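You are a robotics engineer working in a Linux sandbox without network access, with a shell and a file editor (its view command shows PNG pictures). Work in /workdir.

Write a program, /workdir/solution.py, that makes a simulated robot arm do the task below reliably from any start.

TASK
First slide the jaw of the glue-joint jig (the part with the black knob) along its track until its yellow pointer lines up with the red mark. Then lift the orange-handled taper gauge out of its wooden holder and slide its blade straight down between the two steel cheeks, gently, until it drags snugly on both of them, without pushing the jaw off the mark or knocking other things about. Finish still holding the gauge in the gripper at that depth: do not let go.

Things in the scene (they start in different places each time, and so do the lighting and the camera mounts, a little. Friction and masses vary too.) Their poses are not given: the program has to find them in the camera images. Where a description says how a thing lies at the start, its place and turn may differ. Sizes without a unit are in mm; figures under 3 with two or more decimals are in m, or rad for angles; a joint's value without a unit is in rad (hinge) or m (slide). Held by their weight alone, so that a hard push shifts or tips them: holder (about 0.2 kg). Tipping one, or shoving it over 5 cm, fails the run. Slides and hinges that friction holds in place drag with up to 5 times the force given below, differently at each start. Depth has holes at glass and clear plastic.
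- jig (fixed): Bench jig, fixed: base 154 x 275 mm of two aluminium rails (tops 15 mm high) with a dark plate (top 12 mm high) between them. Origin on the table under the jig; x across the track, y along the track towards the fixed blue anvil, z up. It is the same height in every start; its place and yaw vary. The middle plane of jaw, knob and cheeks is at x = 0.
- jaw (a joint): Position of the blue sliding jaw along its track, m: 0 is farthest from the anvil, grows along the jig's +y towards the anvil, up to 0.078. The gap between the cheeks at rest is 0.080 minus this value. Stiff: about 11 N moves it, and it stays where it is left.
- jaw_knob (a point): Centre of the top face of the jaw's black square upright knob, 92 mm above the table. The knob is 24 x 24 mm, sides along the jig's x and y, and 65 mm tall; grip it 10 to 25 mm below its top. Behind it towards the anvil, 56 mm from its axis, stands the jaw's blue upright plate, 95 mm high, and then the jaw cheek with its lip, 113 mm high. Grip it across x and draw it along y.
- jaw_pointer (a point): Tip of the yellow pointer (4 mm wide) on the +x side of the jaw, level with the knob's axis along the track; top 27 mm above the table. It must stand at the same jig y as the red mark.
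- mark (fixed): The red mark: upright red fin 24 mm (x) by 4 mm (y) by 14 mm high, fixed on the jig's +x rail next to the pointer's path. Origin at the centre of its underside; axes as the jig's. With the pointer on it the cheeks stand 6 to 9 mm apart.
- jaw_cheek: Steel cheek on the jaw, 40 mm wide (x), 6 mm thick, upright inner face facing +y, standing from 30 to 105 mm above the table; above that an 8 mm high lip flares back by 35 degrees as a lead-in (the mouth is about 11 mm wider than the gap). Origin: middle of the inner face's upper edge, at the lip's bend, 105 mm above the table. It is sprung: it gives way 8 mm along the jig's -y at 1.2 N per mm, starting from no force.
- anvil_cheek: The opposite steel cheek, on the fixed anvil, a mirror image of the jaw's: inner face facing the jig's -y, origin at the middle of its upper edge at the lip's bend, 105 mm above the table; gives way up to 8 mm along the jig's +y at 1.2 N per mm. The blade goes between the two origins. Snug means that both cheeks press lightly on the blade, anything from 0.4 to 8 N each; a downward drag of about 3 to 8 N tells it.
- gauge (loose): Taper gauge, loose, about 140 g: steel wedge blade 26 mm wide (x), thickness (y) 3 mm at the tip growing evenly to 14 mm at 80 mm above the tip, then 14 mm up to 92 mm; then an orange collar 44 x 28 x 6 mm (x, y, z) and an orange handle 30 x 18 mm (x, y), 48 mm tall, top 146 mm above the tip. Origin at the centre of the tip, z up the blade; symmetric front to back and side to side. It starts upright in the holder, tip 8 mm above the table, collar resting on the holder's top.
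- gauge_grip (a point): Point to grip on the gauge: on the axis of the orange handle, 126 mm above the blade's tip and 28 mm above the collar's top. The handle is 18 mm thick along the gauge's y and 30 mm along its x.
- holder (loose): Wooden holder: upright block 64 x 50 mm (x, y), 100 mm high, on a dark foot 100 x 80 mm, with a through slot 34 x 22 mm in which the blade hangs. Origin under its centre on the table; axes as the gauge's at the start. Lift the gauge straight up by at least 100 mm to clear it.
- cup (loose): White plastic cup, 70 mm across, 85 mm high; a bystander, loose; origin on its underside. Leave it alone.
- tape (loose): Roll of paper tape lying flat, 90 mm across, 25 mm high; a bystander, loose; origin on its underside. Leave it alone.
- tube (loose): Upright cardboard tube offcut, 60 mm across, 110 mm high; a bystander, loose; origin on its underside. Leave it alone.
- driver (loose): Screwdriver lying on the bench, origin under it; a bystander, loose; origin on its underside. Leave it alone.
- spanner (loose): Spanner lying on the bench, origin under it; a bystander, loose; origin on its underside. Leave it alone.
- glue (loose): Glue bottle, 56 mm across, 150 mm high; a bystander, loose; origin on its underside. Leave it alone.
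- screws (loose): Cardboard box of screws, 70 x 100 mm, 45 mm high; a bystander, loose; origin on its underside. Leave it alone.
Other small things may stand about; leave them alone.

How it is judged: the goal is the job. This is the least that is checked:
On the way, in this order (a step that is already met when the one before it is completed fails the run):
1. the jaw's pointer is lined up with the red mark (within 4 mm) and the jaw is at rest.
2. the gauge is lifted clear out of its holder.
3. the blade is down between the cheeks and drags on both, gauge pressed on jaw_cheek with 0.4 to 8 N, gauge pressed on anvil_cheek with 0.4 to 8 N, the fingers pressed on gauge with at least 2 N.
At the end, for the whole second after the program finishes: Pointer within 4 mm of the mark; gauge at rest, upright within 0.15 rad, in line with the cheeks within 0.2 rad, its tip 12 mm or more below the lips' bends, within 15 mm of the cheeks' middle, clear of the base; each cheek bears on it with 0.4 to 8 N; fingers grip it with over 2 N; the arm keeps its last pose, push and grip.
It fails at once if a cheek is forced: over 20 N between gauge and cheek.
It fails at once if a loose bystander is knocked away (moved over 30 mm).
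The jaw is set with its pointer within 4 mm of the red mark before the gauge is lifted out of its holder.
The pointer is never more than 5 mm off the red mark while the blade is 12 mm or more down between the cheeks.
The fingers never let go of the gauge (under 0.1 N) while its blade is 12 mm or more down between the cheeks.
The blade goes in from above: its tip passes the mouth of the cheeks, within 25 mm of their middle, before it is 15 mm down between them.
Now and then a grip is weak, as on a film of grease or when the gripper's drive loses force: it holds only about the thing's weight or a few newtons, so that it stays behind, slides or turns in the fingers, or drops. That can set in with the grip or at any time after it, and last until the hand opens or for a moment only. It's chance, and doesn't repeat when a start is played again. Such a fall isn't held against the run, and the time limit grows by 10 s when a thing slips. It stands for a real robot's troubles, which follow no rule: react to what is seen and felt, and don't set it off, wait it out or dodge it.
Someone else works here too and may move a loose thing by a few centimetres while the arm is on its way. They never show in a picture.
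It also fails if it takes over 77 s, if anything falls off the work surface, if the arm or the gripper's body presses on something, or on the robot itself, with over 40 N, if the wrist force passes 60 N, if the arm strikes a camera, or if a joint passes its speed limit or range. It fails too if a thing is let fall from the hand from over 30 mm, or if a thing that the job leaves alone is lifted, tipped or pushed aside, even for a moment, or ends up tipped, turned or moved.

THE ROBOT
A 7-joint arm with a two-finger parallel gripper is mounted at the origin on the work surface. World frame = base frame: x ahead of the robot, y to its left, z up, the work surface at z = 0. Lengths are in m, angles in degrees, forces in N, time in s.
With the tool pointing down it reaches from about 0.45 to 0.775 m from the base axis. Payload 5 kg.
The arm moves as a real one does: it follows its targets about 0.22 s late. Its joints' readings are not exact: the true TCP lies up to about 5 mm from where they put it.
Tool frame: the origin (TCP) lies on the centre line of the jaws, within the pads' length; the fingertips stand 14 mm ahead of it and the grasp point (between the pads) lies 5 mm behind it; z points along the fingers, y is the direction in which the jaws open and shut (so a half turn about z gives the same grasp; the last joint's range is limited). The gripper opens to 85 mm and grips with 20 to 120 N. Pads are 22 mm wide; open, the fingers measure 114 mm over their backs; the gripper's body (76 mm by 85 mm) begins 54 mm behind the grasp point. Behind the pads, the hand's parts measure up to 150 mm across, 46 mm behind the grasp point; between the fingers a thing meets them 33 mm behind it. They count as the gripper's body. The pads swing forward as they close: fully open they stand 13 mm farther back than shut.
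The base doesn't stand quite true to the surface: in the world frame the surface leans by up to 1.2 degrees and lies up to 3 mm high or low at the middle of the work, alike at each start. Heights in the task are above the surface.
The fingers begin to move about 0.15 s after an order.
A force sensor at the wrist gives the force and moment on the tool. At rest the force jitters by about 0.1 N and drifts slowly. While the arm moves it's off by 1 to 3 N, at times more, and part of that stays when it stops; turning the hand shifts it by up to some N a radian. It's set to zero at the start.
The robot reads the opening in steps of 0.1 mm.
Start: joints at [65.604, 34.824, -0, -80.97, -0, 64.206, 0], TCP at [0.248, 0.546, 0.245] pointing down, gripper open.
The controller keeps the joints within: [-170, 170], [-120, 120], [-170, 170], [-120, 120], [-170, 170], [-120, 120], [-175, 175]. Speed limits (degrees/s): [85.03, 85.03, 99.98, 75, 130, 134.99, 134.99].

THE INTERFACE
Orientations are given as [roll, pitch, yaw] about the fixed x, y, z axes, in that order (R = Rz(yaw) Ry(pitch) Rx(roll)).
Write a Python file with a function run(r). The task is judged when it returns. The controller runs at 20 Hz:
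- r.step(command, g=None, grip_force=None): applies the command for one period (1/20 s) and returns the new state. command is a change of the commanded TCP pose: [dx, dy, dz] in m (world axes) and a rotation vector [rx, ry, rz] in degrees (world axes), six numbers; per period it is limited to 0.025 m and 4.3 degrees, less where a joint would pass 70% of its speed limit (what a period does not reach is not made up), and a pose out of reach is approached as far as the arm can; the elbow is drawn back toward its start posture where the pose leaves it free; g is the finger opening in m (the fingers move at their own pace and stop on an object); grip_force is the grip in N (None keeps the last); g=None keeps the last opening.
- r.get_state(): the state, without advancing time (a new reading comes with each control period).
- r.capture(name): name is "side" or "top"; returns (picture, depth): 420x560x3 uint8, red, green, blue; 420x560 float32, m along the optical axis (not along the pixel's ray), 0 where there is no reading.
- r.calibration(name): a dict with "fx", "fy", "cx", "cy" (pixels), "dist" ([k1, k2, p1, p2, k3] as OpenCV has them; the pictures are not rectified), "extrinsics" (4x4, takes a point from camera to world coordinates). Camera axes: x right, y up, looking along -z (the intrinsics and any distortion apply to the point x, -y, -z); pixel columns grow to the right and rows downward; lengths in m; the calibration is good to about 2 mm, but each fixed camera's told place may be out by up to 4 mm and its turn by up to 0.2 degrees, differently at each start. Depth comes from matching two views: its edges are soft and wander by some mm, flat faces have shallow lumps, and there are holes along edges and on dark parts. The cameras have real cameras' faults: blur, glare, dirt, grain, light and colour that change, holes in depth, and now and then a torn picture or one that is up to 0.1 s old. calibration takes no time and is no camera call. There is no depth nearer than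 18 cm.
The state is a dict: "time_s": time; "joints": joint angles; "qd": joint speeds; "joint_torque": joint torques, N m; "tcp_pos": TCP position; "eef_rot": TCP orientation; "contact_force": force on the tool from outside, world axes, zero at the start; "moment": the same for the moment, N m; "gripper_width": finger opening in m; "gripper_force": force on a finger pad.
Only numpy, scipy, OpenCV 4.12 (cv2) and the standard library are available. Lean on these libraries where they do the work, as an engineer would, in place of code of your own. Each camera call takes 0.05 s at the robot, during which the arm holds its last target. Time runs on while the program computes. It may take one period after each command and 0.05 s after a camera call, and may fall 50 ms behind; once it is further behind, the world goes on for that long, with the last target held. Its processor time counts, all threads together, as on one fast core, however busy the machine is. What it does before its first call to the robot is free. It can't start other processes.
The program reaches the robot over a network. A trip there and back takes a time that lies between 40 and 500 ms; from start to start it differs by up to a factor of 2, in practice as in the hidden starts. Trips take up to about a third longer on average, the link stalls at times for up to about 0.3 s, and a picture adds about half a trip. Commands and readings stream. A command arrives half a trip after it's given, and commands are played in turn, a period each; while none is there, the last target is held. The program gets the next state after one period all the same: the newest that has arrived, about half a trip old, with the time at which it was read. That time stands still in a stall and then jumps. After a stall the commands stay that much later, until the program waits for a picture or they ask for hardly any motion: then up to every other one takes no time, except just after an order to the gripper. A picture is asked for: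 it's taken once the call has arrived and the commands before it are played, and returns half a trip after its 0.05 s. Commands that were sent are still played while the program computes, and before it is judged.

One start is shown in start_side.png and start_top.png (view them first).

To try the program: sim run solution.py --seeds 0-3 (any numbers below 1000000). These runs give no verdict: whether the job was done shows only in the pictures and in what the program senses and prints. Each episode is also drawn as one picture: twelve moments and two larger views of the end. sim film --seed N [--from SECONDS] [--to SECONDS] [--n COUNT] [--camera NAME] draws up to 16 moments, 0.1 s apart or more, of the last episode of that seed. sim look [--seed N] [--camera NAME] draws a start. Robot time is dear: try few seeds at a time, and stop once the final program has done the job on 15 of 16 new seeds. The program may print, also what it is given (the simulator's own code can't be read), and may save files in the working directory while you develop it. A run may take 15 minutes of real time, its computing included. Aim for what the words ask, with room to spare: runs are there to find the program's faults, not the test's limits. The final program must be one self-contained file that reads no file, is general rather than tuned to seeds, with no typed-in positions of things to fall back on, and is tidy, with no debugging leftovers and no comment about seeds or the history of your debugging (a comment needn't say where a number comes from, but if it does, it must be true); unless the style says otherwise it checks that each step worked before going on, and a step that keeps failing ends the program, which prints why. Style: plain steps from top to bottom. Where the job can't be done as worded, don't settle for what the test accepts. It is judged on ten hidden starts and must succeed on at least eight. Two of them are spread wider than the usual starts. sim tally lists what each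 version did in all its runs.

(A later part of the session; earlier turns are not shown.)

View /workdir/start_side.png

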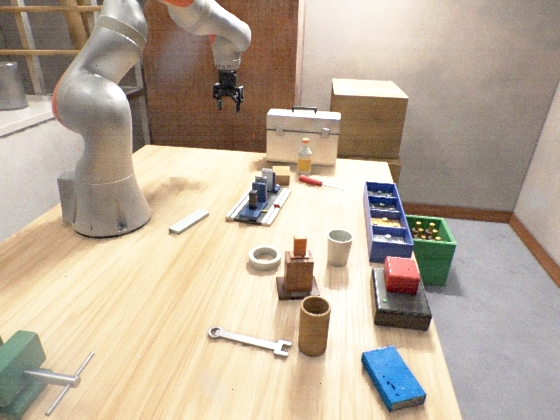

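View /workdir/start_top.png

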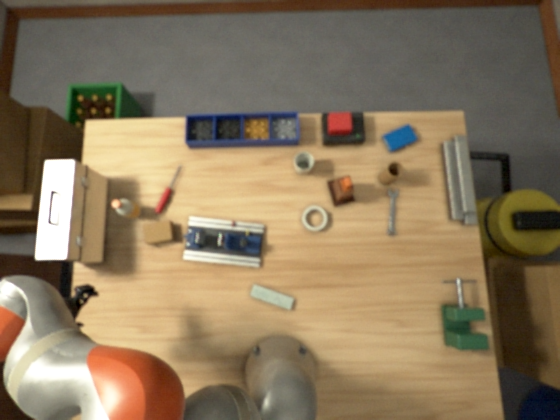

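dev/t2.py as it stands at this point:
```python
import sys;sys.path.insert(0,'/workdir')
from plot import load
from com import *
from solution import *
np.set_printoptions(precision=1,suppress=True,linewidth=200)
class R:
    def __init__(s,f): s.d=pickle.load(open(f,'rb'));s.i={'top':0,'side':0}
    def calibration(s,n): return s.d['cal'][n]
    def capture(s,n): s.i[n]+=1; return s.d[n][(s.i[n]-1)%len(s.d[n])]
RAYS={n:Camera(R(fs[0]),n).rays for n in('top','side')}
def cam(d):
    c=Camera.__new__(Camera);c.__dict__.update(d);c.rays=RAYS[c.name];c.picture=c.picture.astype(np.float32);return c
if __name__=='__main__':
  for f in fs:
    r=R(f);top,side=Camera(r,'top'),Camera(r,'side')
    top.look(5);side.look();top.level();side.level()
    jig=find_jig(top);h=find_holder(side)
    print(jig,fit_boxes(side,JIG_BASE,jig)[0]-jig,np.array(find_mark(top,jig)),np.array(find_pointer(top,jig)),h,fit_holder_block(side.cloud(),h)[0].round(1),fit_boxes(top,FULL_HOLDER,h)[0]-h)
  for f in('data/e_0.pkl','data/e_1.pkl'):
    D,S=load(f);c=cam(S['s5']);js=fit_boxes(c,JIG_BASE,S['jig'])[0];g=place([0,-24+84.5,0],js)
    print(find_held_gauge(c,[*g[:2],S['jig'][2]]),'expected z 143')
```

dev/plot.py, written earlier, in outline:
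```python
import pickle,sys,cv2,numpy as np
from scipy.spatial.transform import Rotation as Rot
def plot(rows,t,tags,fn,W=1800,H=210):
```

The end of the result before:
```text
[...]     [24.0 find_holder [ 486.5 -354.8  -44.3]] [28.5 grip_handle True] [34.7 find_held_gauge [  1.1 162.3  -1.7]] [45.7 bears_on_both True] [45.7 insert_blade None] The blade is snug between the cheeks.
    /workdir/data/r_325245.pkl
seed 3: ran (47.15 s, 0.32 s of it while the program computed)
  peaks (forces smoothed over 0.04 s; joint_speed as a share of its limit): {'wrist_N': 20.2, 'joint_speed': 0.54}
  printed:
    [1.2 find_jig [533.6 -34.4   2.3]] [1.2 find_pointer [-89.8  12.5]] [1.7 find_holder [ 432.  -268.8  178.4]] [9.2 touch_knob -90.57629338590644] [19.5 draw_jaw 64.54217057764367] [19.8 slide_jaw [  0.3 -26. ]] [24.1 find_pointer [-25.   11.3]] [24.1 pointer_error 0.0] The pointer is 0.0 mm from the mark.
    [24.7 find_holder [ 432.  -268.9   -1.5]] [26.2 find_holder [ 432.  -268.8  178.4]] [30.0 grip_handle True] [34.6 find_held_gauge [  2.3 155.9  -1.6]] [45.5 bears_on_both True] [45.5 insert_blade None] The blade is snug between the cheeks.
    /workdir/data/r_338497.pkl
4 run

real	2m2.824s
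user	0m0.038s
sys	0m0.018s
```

```bash
cd /workdir; python3 dev/plot.py data/r_330775.pkl pics/p0.png;python3 dev/plot.py data/r_325245.pkl pics/p1.png
cat > dev/snaps.py <<'E'
from t2 import *
import sys
rows=[]
for f in sys.argv[1:]:
    D,S=load(f);row=[]
    for k in S:
        if k.startswith('side') and float(k.split()[1])>3:
            c=cam(S[k]);t=float(k.split()[1]);p=D['pos'][np.argmin(abs(D['time_s']-t))];u,v=c.project(p-[0,0,50]).astype(int);w=55;v=max(v,w)
            im=cv2.resize(c.picture[v-w:v+w,u-w:u+w,::-1].astype(np.uint8),(300,300),interpolation=cv2.INTER_CUBIC);cv2.putText(im,k,(2,12),0,.45,(0,0,255));row.append(im)
    u,v=c.project(D['pos'][-1]-[0,0,70]).astype(int)
    row.append(cv2.resize(S['end'][v-w:v+w,u-w:u+w,::-1],(300,300),interpolation=cv2.INTER_CUBIC))
    row=row[-6:];rows.append(np.hstack(row+[row[0]*0]*(6-len(row))))
cv2.imwrite('pics/snaps.png',np.vstack(rows))
E
python3 dev/snaps.py data/r_330775.pkl data/r_315589.pkl data/r_325245.pkl data/r_338497.pkl
```

View /workdir/pics/p0.png

View /workdir/pics/p1.png

View /workdir/pics/snaps.png

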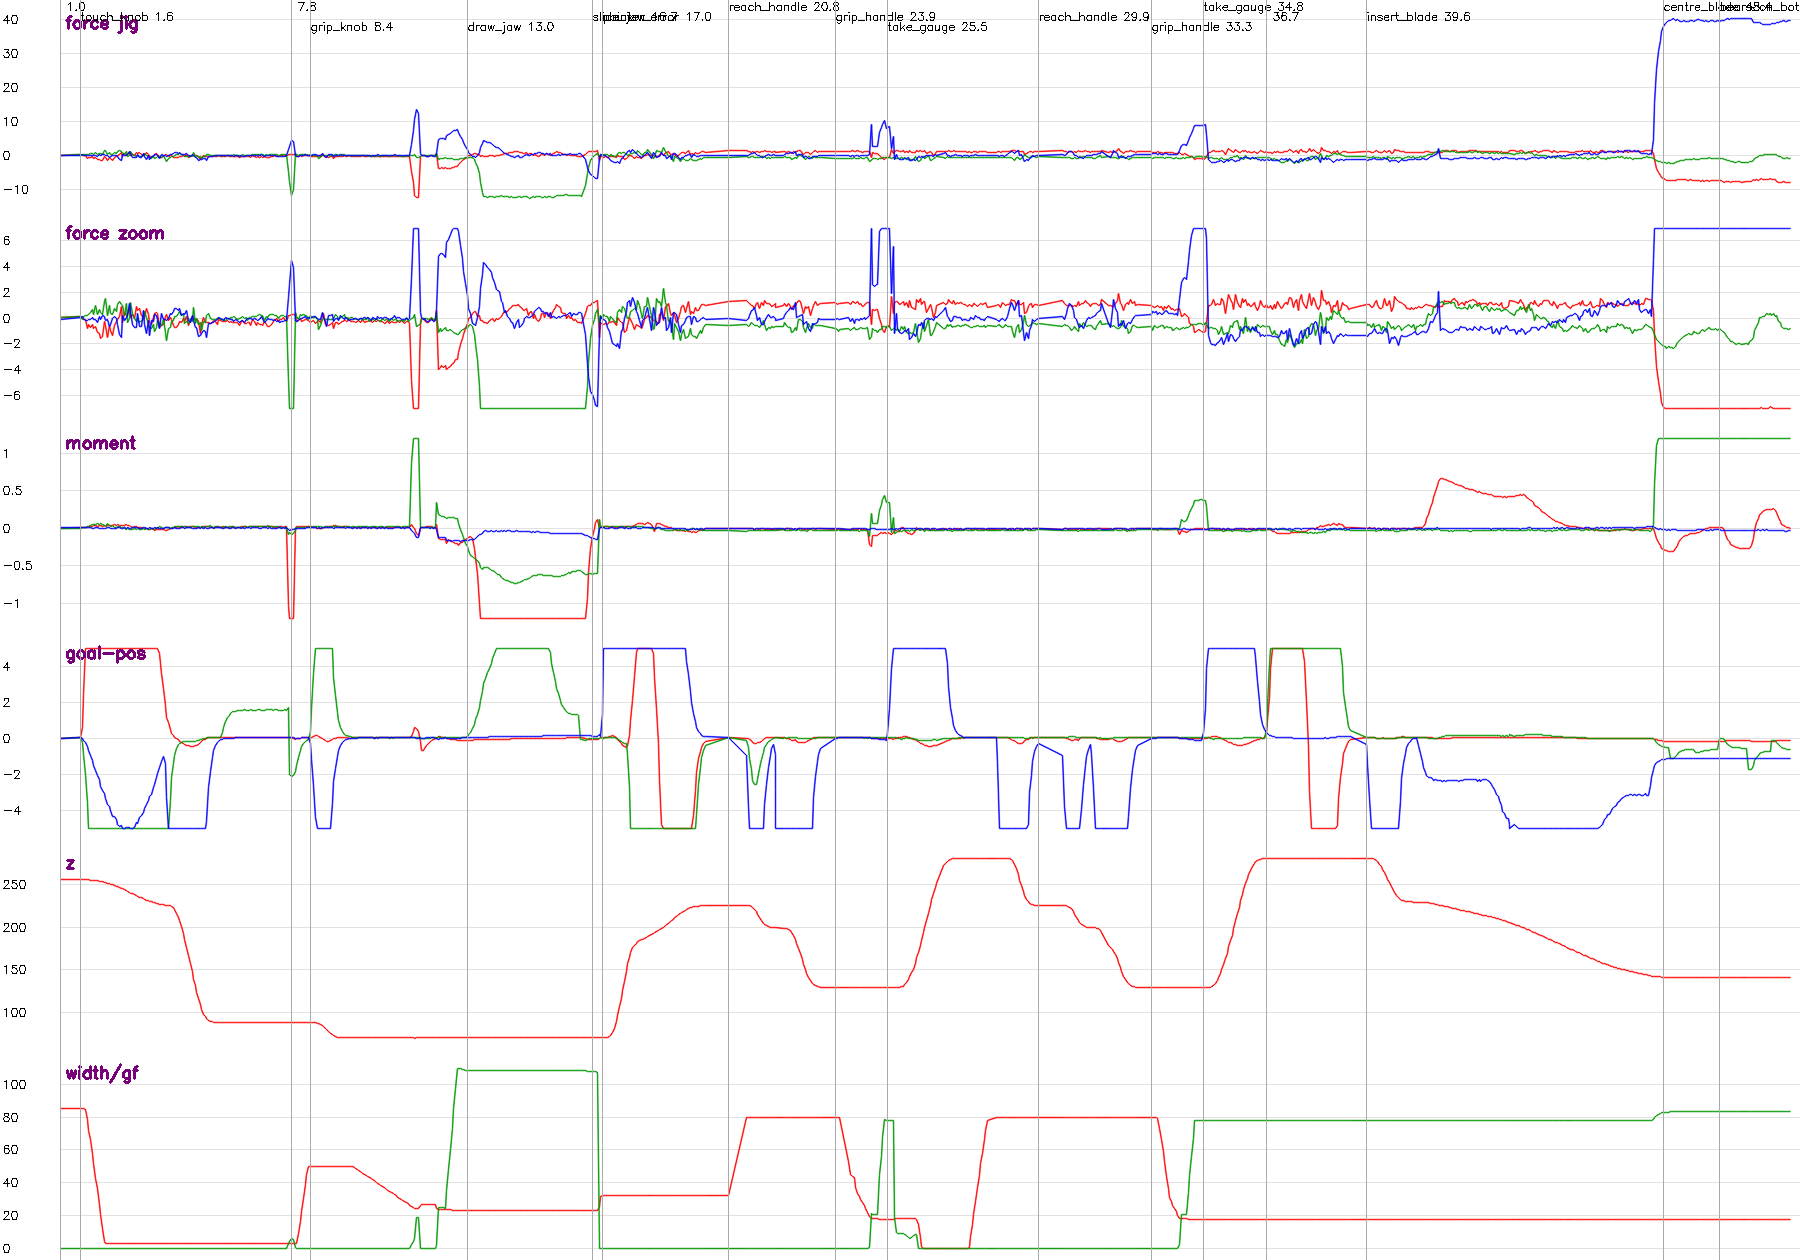

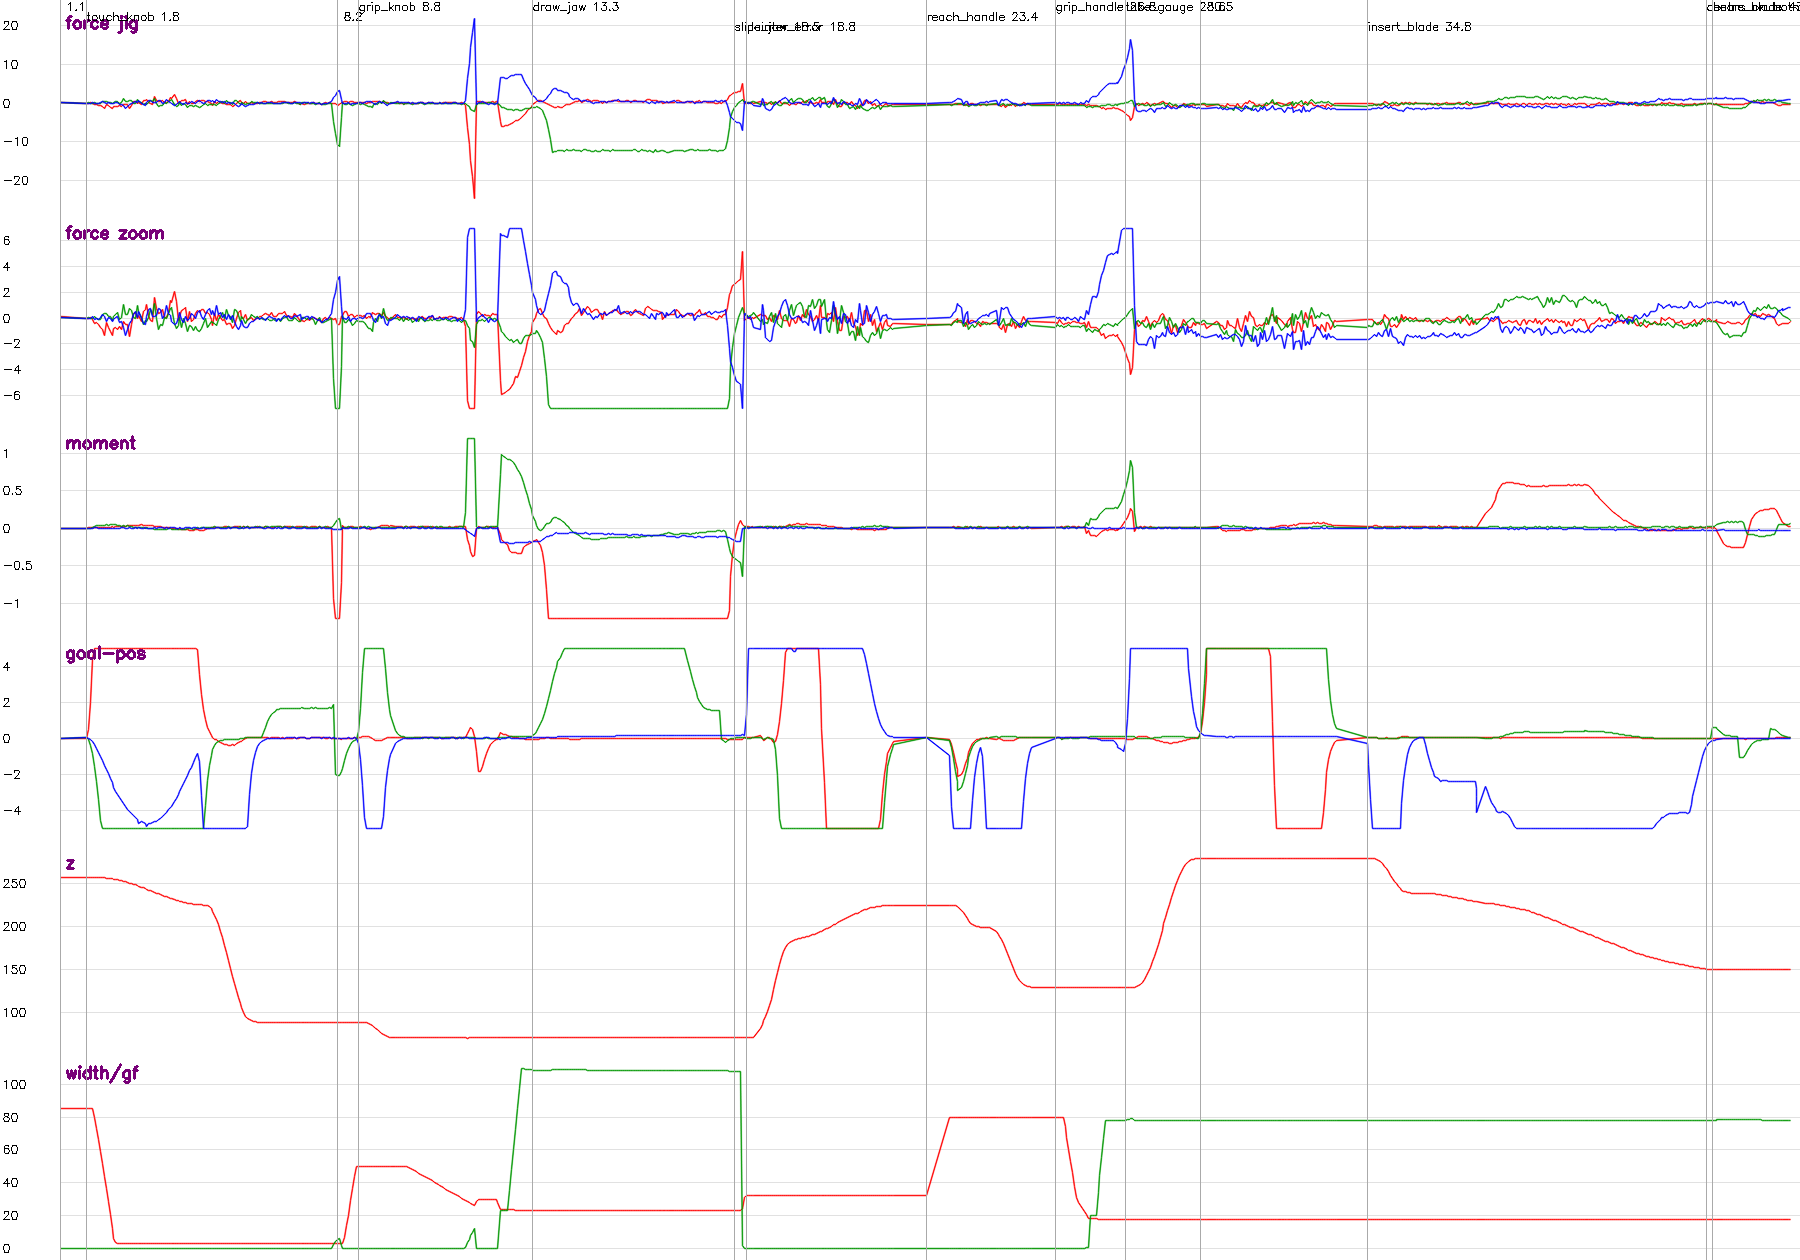

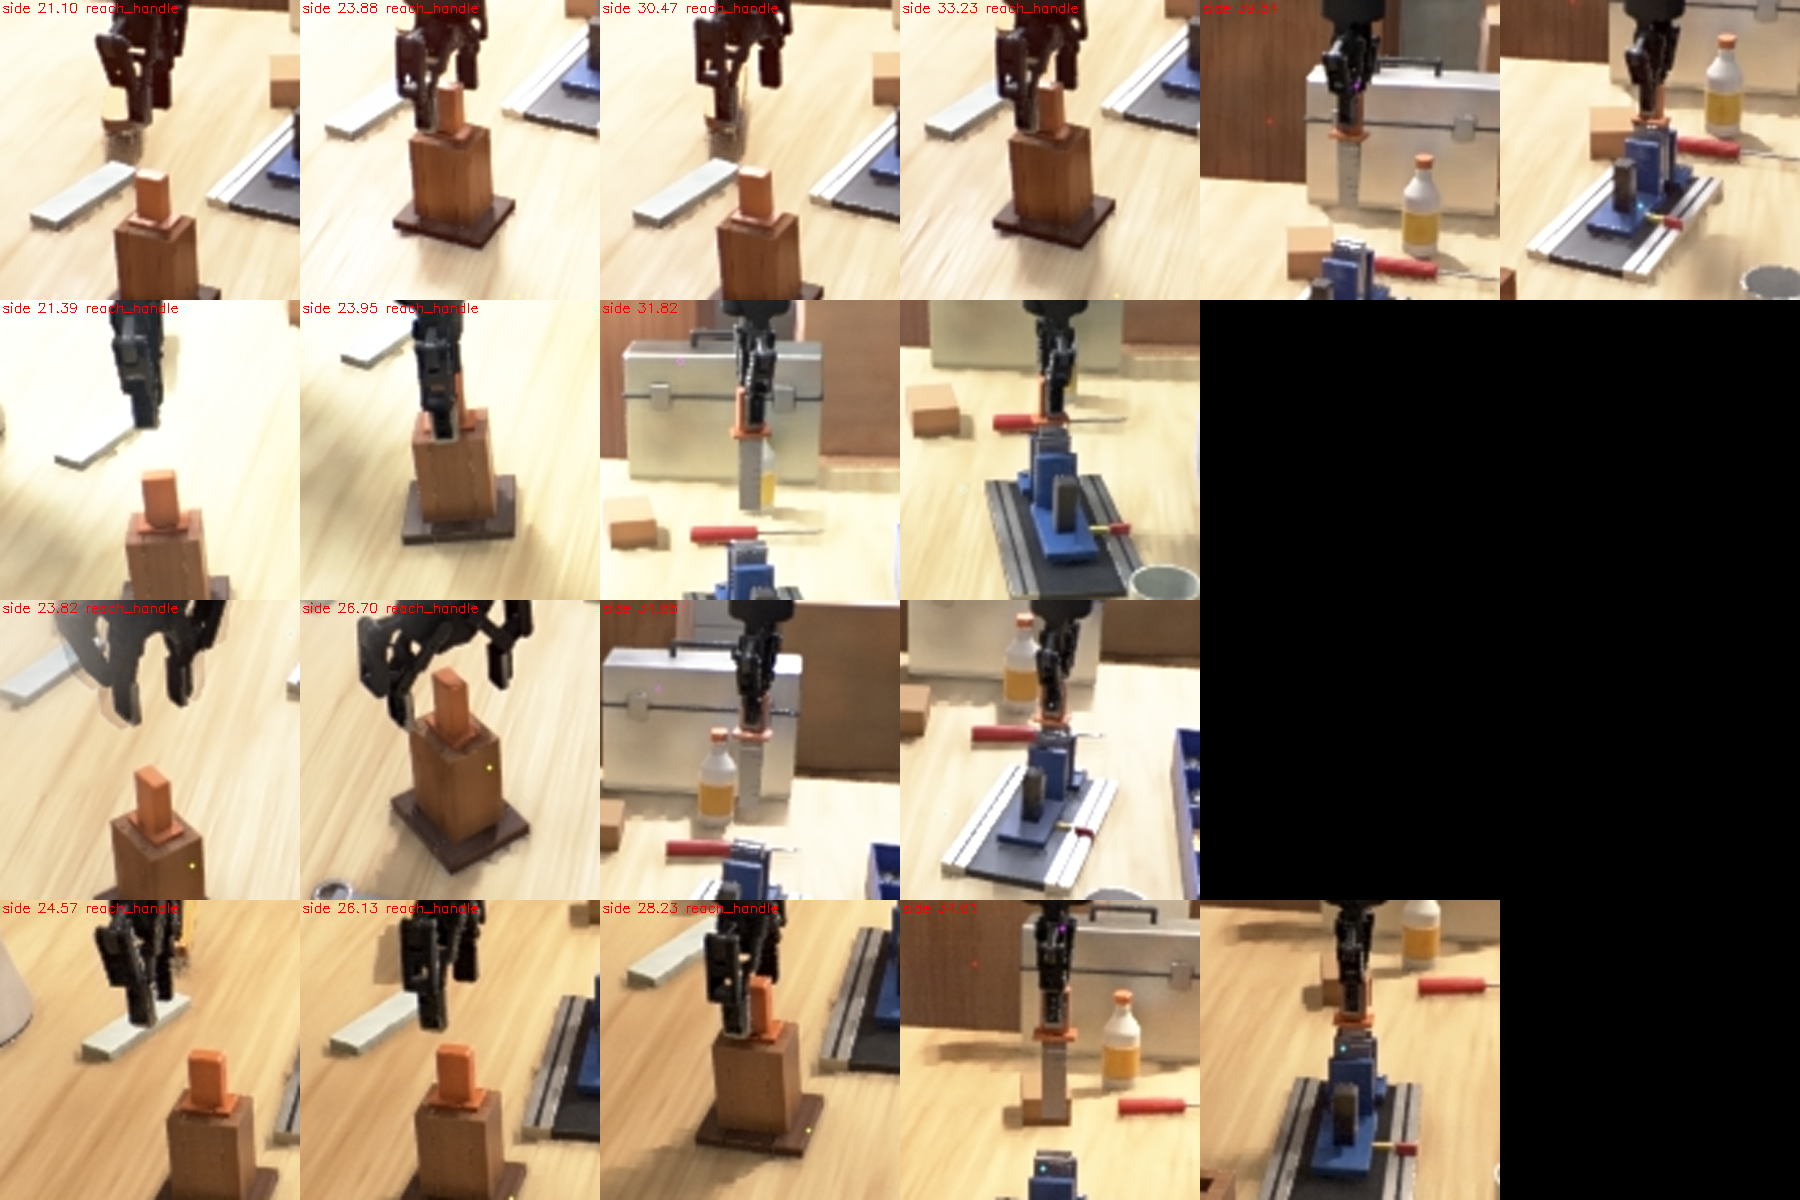

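```bash
cd /workdir; cat > dev/v6.py <<'E'
from t2 import *
from plot import plot
rows=[]
for f in ['data/r_330775.pkl','data/r_315589.pkl','data/r_325245.pkl','data/r_338497.pkl']:
    D,S=load(f);jig=S['jig'];O={o[0]:o for o in S['out']}
    knob=O['slide_jaw'][2];end=unplace(D['pos'][-1],jig)
    k=np.where(D['tag']=='insert_blade')[0];J=turn(jig[2])
    print('gap-knob',end[1]-knob[1],'z',end[2],'drag',D['f'][k[-15:],2].mean()-D['f'][k[30:40],2].mean())
    under=O['find_held_gauge'][3][0];c=cam(S[[k for k in S if k.startswith('side')][-1]]);h=O['find_held_gauge'][2]
    zs=np.arange(200,290,.5)
    P=np.array([[[h[0]+x,-14,z] for z in zs] for x in np.arange(-8,9,2)])
    col=sample(c.picture,c.project(place(P,under))).mean(0)
    red=(col[:,0]-col[:,1])/(col.sum(1)+60)
    g=ndimage.gaussian_filter1d(red,5,order=1)
    print('tip by collar',zs[g.argmax()]-92,h)
    rows+= [('rgb',col),('red',red)]
plot(rows,zs,['']*len(zs),'pics/p0.png',W=900,H=130)
D,S=load('data/r_330775.pkl',25.3,27)
print(np.c_[D['time_s']*10,D['pos'][:,2],D['gripper_force'],D['gripper_width']*1e3,D['f'][:,2]])
E
python3 dev/v6.py
```

View /workdir/pics/p0.png

```text
gap-knob 87.68755178863825 z 141.43325899736683 drag 11.018232340277544
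tip by collar 158.5 [ -0.8 172.6   2.3]
gap-knob 89.44208343482427 z 154.02412161730868 drag 0.8825016944258504
tip by collar 158.0 [ -1.8 156.4   0.1]
gap-knob 87.75439304479607 z 149.99385208740713 drag 2.2712064504167198
tip by collar 155.5 [  1.1 162.3  -1.7]
gap-knob 89.52279241115937 z 156.43540727899082 drag 1.2904326299866344
tip by collar 161.0 [  2.3 155.9  -1.6]
[[253.3 129.1  67.4  17.3   9. ]
 [253.8 129.1  78.7  17.2  10.1]
 [254.2 129.1  78.2  17.2   8. ]
 [254.8 129.1  78.2  17.2   8.1]
 [255.3 129.1  78.2  17.2   8.4]
 [255.8 129.1  78.   17.2   1.9]
 [256.3 129.1  78.2  17.2   5.6]
 [256.8 129.   18.5  17.8  -1.2]
 [257.3 129.    9.7  17.9   0.3]
 [257.8 129.    8.8  17.9  -0.8]
 [258.2 129.2   8.6  17.9  -1.1]
 [258.8 129.8   8.6  17.9  -1.2]
 [259.3 130.9   8.6  17.9  -1.2]
 [259.8 132.6   8.1  17.9  -1. ]
 [260.3 135.    7.4  17.9  -1. ]
 [260.8 138.1   6.6  17.9  -0.8]
 [261.3 142.    5.8  17.9  -1.6]
 [261.8 146.5   6.1  17.9  -1.5]
 [262.2 150.8   7.9  17.8  -1.2]
 [262.8 157.5   8.4  17.8  -1.4]
 [263.3 163.9   8.4  17.7  -1.2]
 [263.8 170.7   0.   14.4  -0.5]
 [264.3 178.    0.    6.3  -0.6]
 [264.8 184.3   0.    0.7  -0.4]
 [265.3 193.3   0.    0.   -0.8]
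 [265.8 199.9   0.    0.   -0.2]
 [266.2 207.8   0.    0.   -0. ]
 [266.8 215.8   0.    0.   -0. ]
 [267.3 224.8   0.    0.   -0.1]
 [267.8 232.4   0.    0.   -0. ]
 [268.3 239.6   0.    0.   -0.2]
 [268.8 246.4   0.    0.    0.2]
 [269.2 250.7   0.    0.    0. ]
 [269.2 250.7   0.    0.    0. ]
 [269.2 250.7   0.    0.    0. ]
 [269.2 250.7   0.    0.    0. ]]
```

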